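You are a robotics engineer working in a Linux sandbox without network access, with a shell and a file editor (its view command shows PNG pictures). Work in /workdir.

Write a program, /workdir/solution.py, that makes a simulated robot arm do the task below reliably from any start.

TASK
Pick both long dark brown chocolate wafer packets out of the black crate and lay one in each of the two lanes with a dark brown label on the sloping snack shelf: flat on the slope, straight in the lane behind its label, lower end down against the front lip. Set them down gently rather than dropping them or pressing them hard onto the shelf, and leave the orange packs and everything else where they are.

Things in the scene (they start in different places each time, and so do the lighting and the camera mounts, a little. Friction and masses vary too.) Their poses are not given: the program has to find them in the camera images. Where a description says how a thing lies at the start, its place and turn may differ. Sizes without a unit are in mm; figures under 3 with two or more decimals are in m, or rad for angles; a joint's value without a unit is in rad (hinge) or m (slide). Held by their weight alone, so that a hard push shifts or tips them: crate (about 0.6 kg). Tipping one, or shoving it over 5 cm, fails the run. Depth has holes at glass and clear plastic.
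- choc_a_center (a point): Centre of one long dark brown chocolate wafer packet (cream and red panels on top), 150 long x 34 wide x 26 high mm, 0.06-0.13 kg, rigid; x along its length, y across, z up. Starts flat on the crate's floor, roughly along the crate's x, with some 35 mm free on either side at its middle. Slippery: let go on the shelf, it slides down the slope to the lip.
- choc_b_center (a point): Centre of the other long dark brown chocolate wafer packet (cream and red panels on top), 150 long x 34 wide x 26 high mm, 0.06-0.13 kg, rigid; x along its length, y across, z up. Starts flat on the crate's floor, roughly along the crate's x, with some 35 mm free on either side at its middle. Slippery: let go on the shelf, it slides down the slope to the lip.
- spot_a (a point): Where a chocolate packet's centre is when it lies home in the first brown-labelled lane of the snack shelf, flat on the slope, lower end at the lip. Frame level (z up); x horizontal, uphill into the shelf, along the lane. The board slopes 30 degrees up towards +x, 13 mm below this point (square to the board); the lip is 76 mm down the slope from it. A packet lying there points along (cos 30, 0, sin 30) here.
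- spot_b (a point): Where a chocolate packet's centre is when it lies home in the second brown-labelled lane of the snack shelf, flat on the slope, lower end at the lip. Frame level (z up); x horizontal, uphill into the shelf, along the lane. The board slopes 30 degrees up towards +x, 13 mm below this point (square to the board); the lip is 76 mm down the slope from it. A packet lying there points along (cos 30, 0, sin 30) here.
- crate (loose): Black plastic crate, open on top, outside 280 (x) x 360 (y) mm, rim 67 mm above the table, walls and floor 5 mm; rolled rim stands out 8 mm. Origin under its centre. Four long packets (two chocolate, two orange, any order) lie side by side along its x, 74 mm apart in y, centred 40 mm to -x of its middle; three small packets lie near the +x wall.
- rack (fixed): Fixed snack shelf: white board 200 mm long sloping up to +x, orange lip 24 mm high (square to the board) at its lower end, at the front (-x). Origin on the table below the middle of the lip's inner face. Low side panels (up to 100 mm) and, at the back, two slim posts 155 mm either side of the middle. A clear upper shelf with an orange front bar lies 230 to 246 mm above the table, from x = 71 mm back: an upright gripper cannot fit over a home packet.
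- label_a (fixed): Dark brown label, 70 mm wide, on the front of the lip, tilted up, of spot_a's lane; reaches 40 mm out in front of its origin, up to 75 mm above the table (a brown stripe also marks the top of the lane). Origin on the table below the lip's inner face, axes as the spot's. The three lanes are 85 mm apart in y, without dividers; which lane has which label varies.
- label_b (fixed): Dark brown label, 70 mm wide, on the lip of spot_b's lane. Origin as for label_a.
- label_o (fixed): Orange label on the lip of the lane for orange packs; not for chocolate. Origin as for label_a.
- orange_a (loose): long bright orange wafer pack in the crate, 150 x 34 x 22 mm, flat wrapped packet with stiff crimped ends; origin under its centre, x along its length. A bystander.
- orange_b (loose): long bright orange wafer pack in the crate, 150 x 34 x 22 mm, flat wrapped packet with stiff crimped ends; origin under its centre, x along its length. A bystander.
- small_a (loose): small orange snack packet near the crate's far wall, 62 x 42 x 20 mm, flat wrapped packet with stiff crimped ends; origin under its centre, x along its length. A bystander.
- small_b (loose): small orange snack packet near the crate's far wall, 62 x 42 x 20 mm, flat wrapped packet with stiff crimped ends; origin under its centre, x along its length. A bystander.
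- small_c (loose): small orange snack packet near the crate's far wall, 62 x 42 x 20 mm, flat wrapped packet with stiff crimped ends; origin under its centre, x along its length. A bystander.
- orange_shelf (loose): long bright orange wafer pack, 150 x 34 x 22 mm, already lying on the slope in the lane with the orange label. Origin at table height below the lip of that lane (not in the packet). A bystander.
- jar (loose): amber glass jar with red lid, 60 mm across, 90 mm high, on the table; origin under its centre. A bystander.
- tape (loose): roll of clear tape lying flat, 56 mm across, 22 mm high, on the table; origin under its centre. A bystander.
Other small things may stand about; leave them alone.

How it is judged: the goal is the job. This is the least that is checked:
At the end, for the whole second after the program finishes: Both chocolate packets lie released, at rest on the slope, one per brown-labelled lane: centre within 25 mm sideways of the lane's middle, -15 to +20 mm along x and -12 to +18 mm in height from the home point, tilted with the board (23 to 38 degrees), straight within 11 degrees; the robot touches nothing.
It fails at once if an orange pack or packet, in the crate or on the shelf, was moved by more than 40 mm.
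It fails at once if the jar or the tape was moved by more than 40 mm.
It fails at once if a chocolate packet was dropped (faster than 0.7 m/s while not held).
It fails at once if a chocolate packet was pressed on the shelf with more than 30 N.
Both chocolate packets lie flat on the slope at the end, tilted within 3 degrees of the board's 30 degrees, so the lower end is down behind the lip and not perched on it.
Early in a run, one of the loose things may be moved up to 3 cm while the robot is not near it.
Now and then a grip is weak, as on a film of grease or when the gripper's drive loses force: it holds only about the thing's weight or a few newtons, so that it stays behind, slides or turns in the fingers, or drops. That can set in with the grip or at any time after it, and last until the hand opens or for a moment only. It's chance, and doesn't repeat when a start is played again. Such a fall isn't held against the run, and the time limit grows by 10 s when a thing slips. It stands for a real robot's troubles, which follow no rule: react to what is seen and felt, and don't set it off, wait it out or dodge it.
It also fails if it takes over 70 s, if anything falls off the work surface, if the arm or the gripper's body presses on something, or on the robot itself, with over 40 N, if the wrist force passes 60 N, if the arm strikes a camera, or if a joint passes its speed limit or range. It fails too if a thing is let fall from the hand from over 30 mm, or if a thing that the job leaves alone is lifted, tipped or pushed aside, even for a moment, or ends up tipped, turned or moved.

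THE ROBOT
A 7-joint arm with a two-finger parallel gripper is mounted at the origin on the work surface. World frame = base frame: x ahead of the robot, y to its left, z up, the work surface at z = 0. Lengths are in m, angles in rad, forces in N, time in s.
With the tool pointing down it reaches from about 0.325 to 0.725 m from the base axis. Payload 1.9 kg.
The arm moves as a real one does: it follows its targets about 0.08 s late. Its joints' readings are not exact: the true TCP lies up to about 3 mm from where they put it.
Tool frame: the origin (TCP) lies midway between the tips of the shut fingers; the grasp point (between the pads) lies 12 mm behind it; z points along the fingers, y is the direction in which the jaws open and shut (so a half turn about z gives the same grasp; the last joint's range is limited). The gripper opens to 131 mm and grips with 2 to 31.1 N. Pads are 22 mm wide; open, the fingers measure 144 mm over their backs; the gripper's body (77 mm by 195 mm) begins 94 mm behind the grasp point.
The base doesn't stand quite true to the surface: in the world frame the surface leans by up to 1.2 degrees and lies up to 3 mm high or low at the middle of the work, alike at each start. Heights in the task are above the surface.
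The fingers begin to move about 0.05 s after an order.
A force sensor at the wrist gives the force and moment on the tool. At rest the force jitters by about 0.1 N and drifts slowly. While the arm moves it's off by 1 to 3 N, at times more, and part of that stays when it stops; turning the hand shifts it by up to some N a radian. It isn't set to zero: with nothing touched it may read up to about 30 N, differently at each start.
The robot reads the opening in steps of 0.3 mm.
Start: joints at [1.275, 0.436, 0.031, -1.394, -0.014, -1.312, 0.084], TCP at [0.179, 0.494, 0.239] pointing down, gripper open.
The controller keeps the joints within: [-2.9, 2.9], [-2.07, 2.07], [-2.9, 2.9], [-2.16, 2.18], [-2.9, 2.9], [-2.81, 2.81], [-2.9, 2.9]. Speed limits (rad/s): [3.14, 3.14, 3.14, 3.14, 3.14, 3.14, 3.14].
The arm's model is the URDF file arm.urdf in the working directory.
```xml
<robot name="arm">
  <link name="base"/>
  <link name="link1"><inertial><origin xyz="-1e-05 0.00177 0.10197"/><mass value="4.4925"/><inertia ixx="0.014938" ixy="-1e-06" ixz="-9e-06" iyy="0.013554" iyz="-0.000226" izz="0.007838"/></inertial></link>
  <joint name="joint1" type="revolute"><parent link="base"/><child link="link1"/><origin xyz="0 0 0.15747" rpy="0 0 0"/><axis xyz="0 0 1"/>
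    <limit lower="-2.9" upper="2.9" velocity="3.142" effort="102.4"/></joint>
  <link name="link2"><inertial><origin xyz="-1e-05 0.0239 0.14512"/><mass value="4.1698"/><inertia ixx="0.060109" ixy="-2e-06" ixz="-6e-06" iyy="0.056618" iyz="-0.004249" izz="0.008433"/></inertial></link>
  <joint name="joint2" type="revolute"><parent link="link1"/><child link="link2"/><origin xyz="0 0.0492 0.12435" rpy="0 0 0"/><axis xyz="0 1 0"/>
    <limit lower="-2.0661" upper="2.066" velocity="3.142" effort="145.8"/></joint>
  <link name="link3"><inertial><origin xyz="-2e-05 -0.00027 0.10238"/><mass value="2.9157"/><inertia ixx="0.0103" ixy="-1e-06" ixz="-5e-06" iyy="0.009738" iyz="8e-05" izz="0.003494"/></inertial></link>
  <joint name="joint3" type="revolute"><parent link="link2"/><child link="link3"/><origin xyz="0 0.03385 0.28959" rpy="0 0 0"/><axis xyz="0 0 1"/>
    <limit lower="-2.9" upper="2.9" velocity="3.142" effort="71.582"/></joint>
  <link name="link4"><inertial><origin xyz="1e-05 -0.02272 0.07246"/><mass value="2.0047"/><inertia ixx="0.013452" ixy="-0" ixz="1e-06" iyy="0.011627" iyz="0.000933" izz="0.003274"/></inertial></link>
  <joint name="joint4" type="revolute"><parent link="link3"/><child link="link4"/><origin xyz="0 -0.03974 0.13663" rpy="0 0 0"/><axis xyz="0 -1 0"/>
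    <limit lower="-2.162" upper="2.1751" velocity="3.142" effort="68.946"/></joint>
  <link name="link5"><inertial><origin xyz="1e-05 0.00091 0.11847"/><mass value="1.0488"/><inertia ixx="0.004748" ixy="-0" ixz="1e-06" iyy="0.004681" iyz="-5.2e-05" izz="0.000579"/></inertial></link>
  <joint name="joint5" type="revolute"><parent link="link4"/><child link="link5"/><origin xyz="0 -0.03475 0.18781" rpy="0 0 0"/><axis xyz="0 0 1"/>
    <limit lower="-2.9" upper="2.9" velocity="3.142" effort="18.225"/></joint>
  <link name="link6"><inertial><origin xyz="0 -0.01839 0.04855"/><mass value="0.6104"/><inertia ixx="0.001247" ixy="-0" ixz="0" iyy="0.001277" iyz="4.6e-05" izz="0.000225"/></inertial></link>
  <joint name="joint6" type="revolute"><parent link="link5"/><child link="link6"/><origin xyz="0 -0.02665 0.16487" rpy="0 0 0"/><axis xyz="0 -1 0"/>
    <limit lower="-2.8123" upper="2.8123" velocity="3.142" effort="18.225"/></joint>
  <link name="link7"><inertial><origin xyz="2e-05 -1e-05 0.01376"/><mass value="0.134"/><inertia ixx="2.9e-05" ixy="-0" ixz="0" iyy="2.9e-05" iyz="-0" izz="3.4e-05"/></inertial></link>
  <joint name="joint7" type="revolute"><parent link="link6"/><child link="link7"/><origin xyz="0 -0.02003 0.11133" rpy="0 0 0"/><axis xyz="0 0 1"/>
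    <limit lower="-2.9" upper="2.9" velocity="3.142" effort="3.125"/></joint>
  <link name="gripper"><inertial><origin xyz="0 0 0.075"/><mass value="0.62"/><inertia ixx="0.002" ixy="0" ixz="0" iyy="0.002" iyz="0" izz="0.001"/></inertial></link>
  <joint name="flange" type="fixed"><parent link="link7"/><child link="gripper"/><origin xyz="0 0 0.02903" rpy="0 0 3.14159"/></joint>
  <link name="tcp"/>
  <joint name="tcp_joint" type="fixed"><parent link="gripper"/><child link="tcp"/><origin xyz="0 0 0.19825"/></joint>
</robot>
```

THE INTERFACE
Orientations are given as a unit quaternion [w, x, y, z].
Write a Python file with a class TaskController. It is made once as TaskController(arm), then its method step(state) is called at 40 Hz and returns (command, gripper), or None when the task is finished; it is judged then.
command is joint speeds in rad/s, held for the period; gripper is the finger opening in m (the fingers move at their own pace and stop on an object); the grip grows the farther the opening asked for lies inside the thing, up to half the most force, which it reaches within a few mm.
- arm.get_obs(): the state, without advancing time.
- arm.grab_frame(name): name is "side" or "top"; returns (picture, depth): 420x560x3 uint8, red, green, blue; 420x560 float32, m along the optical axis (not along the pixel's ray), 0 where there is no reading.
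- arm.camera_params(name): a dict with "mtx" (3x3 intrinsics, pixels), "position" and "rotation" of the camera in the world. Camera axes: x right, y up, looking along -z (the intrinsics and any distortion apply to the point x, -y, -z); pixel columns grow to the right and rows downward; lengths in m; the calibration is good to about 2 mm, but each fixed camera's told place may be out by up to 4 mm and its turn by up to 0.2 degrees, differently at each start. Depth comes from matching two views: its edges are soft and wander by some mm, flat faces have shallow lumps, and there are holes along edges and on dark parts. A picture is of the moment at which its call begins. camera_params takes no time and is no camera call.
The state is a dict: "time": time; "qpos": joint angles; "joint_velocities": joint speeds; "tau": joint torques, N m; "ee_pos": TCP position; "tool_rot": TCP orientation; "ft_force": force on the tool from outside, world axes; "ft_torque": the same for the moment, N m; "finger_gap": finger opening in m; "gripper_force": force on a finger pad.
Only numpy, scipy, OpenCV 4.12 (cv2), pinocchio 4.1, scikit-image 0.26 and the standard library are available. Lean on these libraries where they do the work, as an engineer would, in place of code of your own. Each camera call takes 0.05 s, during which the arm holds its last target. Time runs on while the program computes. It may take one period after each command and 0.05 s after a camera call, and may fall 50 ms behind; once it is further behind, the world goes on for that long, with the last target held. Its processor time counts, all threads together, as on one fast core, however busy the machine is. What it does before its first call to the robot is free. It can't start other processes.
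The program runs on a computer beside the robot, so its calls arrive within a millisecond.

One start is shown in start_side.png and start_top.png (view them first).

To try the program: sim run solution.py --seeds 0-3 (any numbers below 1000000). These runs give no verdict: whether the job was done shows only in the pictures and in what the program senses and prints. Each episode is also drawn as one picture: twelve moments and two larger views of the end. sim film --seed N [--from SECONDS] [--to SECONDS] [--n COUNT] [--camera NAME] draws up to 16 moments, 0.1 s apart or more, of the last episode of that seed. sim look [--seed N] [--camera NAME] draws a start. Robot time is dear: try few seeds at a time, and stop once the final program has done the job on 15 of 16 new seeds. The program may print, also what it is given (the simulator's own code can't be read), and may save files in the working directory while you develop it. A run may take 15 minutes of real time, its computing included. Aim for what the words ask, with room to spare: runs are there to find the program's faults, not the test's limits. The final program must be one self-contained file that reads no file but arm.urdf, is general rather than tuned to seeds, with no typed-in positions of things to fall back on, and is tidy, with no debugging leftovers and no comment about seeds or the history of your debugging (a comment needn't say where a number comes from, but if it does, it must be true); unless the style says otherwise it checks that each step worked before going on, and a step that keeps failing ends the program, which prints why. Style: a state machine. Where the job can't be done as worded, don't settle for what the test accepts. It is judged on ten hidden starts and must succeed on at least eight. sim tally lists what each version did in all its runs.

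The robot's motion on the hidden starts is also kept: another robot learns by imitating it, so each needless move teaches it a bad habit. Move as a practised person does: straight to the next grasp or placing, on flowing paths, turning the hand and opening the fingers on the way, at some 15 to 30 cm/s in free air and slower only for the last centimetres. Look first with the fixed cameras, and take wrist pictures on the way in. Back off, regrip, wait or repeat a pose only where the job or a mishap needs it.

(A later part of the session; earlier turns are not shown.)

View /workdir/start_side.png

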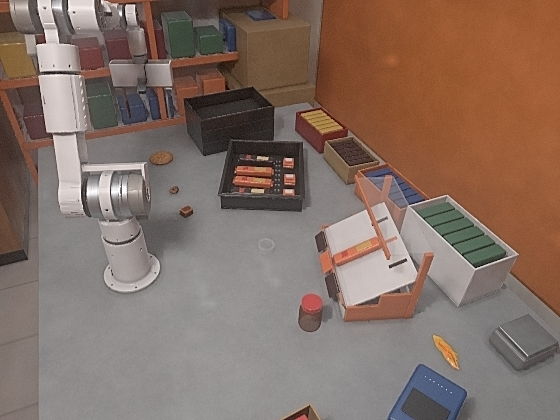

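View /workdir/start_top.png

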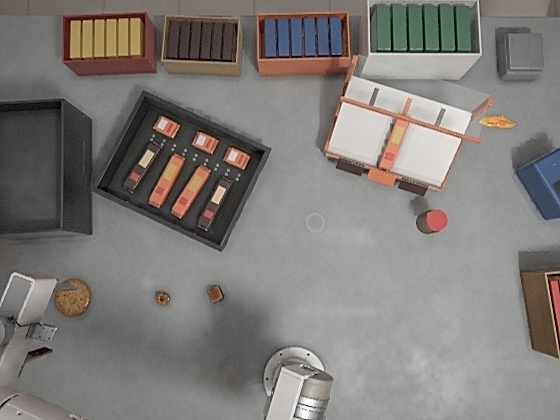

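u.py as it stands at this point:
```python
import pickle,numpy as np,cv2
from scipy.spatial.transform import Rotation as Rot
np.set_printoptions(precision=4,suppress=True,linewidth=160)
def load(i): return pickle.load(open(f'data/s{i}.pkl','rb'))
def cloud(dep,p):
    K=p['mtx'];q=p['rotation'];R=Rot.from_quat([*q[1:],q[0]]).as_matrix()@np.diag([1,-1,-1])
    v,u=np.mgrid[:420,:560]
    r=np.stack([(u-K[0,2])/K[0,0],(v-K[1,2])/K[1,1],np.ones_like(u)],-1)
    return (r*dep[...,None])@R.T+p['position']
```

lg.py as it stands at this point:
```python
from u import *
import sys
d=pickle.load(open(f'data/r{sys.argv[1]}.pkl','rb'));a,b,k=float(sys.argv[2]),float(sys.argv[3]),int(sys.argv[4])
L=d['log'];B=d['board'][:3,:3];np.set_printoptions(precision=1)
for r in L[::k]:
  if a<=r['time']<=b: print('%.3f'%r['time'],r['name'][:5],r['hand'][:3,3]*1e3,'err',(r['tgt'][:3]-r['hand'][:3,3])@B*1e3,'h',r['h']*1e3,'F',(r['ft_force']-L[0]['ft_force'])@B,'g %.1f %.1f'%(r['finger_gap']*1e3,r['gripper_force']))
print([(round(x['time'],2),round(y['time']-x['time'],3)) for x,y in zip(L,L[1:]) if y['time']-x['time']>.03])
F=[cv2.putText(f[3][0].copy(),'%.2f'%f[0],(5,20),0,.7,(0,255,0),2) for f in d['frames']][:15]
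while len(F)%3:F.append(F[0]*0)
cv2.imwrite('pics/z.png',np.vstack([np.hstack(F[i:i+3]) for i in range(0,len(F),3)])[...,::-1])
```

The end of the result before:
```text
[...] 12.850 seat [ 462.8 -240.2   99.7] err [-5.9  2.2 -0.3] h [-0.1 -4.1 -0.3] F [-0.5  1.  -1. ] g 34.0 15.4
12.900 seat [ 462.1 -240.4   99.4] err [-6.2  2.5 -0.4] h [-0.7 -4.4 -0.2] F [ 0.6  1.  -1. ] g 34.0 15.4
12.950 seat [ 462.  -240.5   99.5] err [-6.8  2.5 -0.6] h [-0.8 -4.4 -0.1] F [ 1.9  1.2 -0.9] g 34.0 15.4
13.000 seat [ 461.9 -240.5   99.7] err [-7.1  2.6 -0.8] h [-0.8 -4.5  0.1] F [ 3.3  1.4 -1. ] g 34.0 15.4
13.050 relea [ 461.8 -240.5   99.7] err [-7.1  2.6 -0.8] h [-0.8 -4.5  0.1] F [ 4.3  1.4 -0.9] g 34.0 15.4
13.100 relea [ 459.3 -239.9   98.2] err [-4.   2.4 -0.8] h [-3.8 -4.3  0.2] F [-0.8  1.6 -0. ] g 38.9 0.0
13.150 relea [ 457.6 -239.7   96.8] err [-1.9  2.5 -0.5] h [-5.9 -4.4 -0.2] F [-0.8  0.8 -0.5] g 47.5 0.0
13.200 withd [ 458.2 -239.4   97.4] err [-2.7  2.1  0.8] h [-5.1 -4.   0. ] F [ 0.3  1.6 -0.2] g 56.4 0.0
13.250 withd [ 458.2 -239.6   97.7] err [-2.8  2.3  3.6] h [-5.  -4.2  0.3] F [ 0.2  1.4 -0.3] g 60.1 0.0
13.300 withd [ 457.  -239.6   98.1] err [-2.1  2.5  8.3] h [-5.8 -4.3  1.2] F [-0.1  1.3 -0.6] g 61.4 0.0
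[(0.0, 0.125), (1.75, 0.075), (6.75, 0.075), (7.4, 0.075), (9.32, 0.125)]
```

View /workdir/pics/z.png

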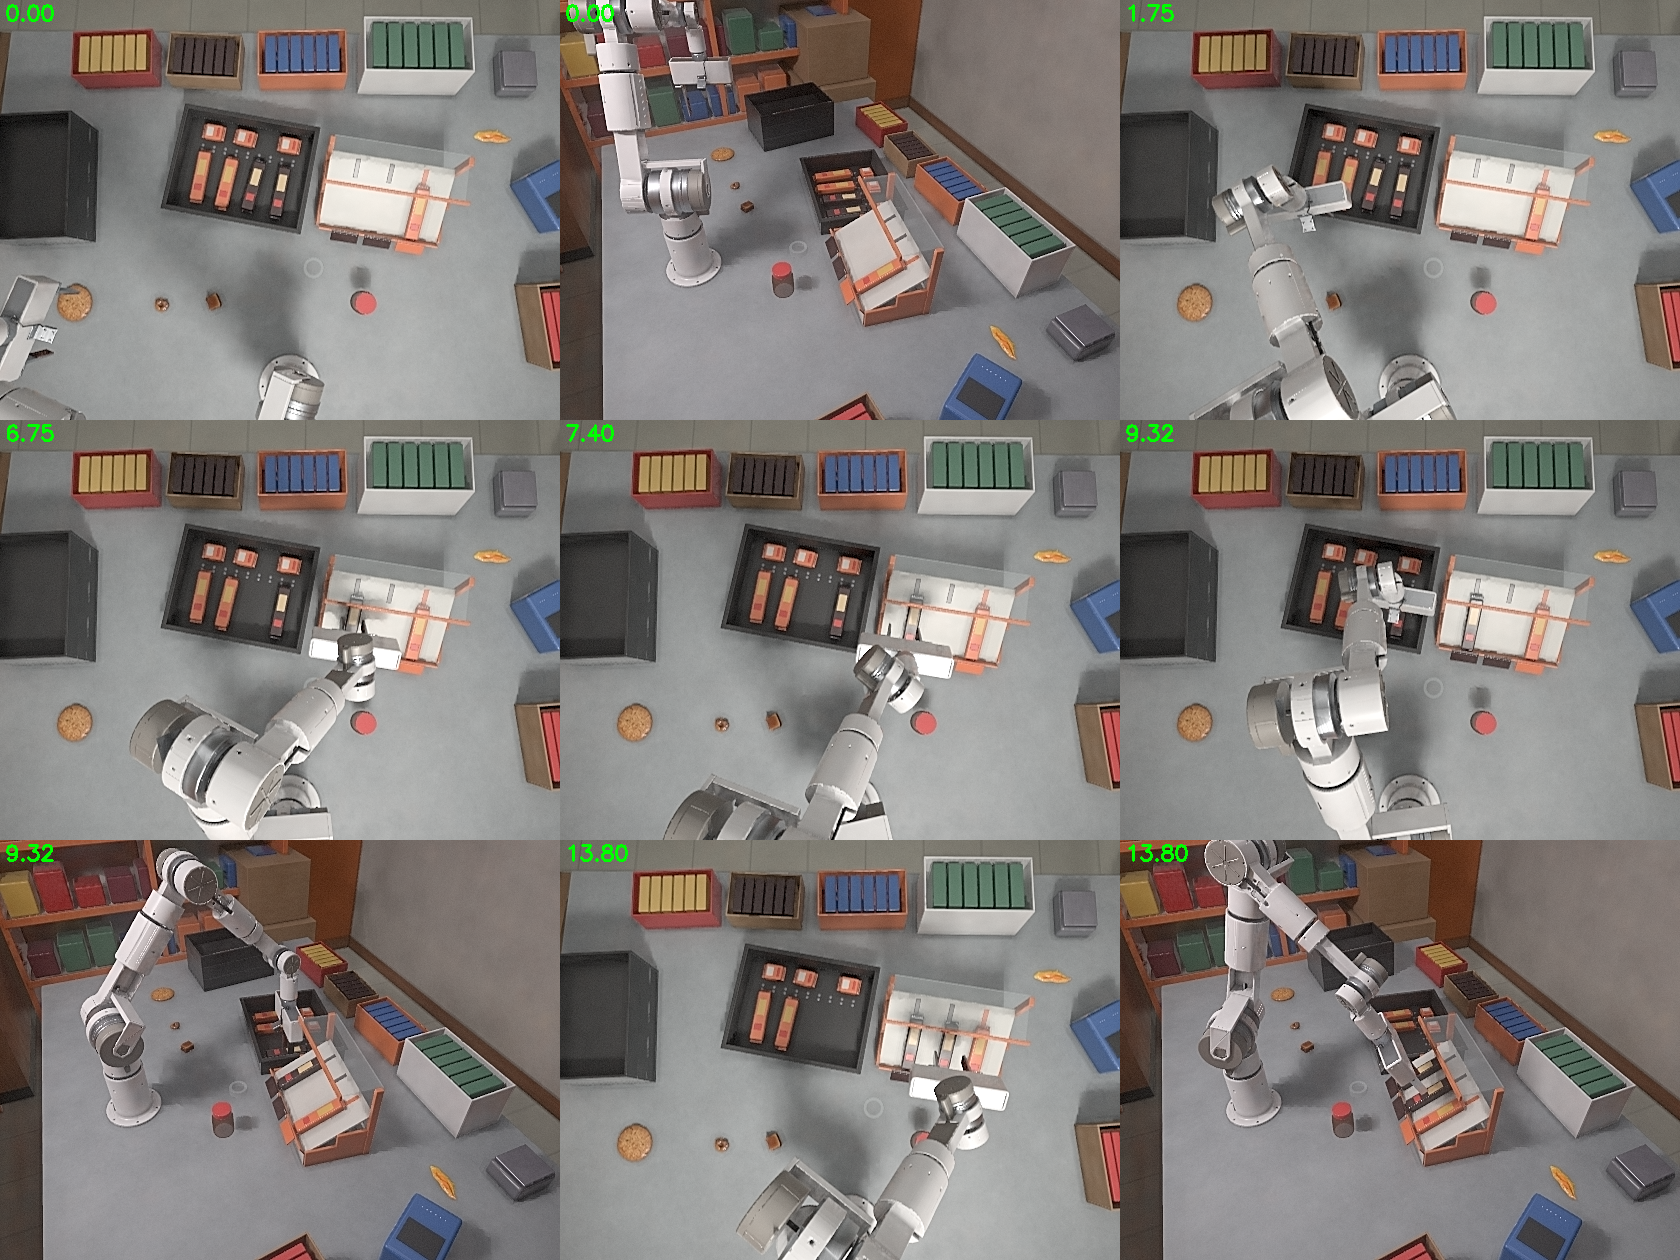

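```bash
cd /workdir; python - <<'E'
from u import *
for k in(96747,61960):
  L=pickle.load(open(f'data/r{k}.pkl','rb'))['log']
  np.set_printoptions(precision=1)
  for i in list(range(0,5))+[i for i in range(1,len(L)) if L[i]['name']!=L[i-1]['name'] and L[i]['name'] in('carry','release','inspect')]:
    print(L[i]['name'],round(L[i]['time'],2),(L[i]['qpos']-L[max(i-4,0)]['qt'])*1e3)
  np.set_printoptions(precision=2)
  t=np.array([r['time'] for r in L]);p=np.array([r['hand'][:3,3] for r in L]);print((np.linalg.norm(np.diff(p,axis=0),axis=1)/np.diff(t))[:240:2])
  q=np.array([r['qpos'] for r in L]);qt=np.array([r['qt'] for r in L])
  for lag in(3,3.5,4,4.5,5): print(lag,1e3*np.std(q-np.array([np.interp(np.arange(len(t))-lag,np.arange(len(t)),c) for c in qt.T]).T,axis=0))
E
python lg.py 96747 5.92 6.06 1;python lg.py 96747 12.38 12.52 1
```

```text
survey 0.0 [ 1.1  0.6  0.   1.3 -0.1 -0.7 -0.7]
approach 0.12 [ 1.1  0.6 -0.   1.3 -0.1 -0.7 -0.7]
approach 0.15 [ 1.1  0.6  0.1  1.3 -0.1 -0.6 -0.7]
approach 0.17 [ 0.9  0.5  0.2  1.   0.  -0.5 -0.4]
approach 0.2 [0.3 0.  0.4 0.4 0.1 0.  0.2]
carry 3.52 [ 0.1  0.1 -1.4  5.8 -1.8  0.3  0. ]
release 6.62 [ 0.1 -0.1 -1.4  7.3 -1.2  0.2  0.2]
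carry 9.62 [-0.   0.  -1.5  6.  -1.8  0.3  0.1]
release 13.03 [ 0.6 -0.8 -0.6  9.5  0.3  1.1  1.5]
inspect 13.8 [ 0.1 -2.7 -2.2  5.7 -0.1  0.5 -2. ]
[0.05 0.   0.02 0.06 0.11 0.16 0.2  0.23 0.26 0.28 0.27 0.26 0.26 0.26 0.26 0.26 0.26 0.26 0.26 0.26 0.26 0.26 0.26 0.26 0.26 0.26 0.26 0.26 0.26 0.26 0.26
 0.26 0.26 0.26 0.03 0.17 0.35 0.31 0.24 0.26 0.28 0.28 0.27 0.25 0.22 0.21 0.22 0.24 0.27 0.3  0.29 0.24 0.18 0.14 0.1  0.09 0.09 0.1  0.1  0.08 0.03 0.02
 0.01 0.01 0.01 0.01 0.01 0.   0.   0.03 0.07 0.13 0.19 0.22 0.26 0.3  0.32 0.31 0.29 0.26 0.21 0.18 0.15 0.15 0.18 0.22 0.22 0.25 0.27 0.27 0.26 0.26 0.27
 0.26 0.26 0.27 0.26 0.26 0.26 0.24 0.21 0.19 0.17 0.16 0.14 0.16 0.17 0.16 0.13 0.1  0.08 0.06 0.06 0.06 0.04 0.03 0.03 0.   0.05 0.05]
3 [ 6.52  7.3   5.46  6.86 13.03  8.77 16.87]
3.5 [3.28 4.48 2.89 3.52 6.4  4.4  7.83]
4 [1.87 3.08 1.19 1.33 4.06 2.01 5.32]
4.5 [ 4.55  4.68  3.01  3.86  9.66  5.41 13.48]
5 [ 7.9   7.55  5.59  7.22 16.57  9.84 22.92]
survey 0.0 [ 1.2  0.1  0.   0.5 -0.  -0.4 -0.5]
approach 0.12 [ 1.2  0.1  0.1  0.5 -0.1 -0.4 -0.5]
approach 0.15 [ 1.2  0.1  0.1  0.5 -0.1 -0.5 -0.5]
approach 0.17 [ 1.   0.1  0.3  0.5  0.  -0.4 -0.5]
approach 0.2 [ 0.4 -0.1  0.4  0.5  0.2 -0.2  0. ]
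carry 3.3 [-0.1 -0.  -1.3  5.9 -1.4  1.6 -0.5]
release 6.92 [-0.1  0.2 -1.7  6.3 -2.   0.1  0.2]
carry 10.1 [ 0.   0.5 -1.2  5.7 -2.   0.3 -0.3]
release 14.18 [ 0.4 -0.4 -0.6  7.7 -0.5  0.7  0.8]
inspect 14.95 [-0.1 -2.3 -2.   6.  -1.2  0.8 -0.8]
[0.05 0.   0.02 0.06 0.11 0.16 0.21 0.24 0.27 0.28 0.27 0.26 0.26 0.27 0.27 0.27 0.27 0.27 0.27 0.26 0.27 0.27 0.27 0.27 0.27 0.27 0.27 0.27 0.27 0.16 0.08
 0.23 0.37 0.32 0.24 0.24 0.27 0.29 0.27 0.22 0.2  0.21 0.23 0.26 0.3  0.31 0.27 0.2  0.15 0.1  0.08 0.08 0.1  0.1  0.1  0.01 0.02 0.   0.03 0.03 0.02 0.02
 0.01 0.   0.01 0.05 0.09 0.16 0.22 0.26 0.28 0.31 0.32 0.3  0.27 0.24 0.22 0.22 0.23 0.25 0.29 0.3  0.3  0.29 0.29 0.29 0.29 0.29 0.29 0.29 0.29 0.29 0.29
 0.29 0.29 0.29 0.29 0.29 0.29 0.29 0.29 0.29 0.29 0.29 0.29 0.29 0.28 0.24 0.2  0.16 0.15 0.16 0.17 0.16 0.13 0.1  0.08 0.06 0.06 0.05]
3 [ 7.32  8.09  2.95  9.95 10.08  7.87 13.46]
3.5 [3.69 5.27 1.73 5.03 4.96 4.06 6.05]
4 [1.63 4.58 1.27 1.79 1.95 2.15 2.68]
4.5 [4.53 6.76 2.15 5.68 6.12 5.03 9.52]
5 [ 8.21 10.06  3.45 10.62 11.29  8.92 17.01]
5.925 lower [ 479.3 -152.5  105.5] err [-5.5 -0.1 -4. ] h [5.4 0.1 3.3] F [-0.8  0.8 -0.9] g 35.3 15.1
5.950 lower [ 479.5 -152.7  104.9] err [-5.4  0.  -4. ] h [ 5.4 -0.   2.6] F [-0.8  0.8 -0.9] g 35.3 15.1
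5.975 lower [ 479.8 -152.8  104.3] err [-0.3 -0.   1. ] h [ 5.4 -0.2  1.9] F [0.2 0.8 6.8] g 35.3 15.1
6.000 seat [ 479.9 -153.   104.2] err [-0.7  0.1  1.2] h [ 5.4 -0.3  1.7] F [-0.6  1.8 10.5] g 35.3 15.1
6.025 seat [ 480.  -153.1  104.1] err [-1.   0.2  1.3] h [ 5.4 -0.3  1.7] F [-0.9  2.5  8. ] g 35.3 15.1
6.050 seat [ 480.1 -153.3  104.4] err [-1.6  0.4  1.1] h [ 5.7 -0.6  1.8] F [-1.7  1.3 -0.2] g 35.3 15.1
[(0.0, 0.125), (1.75, 0.075), (6.75, 0.075), (7.4, 0.075), (9.32, 0.125)]
12.400 lower [ 466.9 -238.8  100.8] err [-3.9  2.1 -3.4] h [ 3.9 -2.1 -1.2] F [-0.2  1.  -0.4] g 34.6 15.2
12.425 lower [ 467.1 -238.7  100.4] err [-0.3  0.   1. ] h [ 3.8 -1.9 -1.7] F [-0.9  2.6  7.2] g 34.3 15.2
12.450 seat [ 467.2 -238.7  100.3] err [-0.6  0.   1.2] h [ 3.8 -1.9 -1.8] F [-1.1  3.   8.1] g 34.3 15.2
12.475 seat [ 467.2 -238.7  100.1] err [-0.9  0.   1.4] h [ 3.8 -2.  -2.1] F [-1.4  2.9  8.3] g 34.0 15.3
12.500 seat [ 467.4 -239.   100.2] err [-1.4  0.3  1.4] h [ 4.  -2.2 -2. ] F [-2.   2.2  0.6] g 34.0 15.4
[(0.0, 0.125), (1.75, 0.075), (6.75, 0.075), (7.4, 0.075), (9.32, 0.125)]
```

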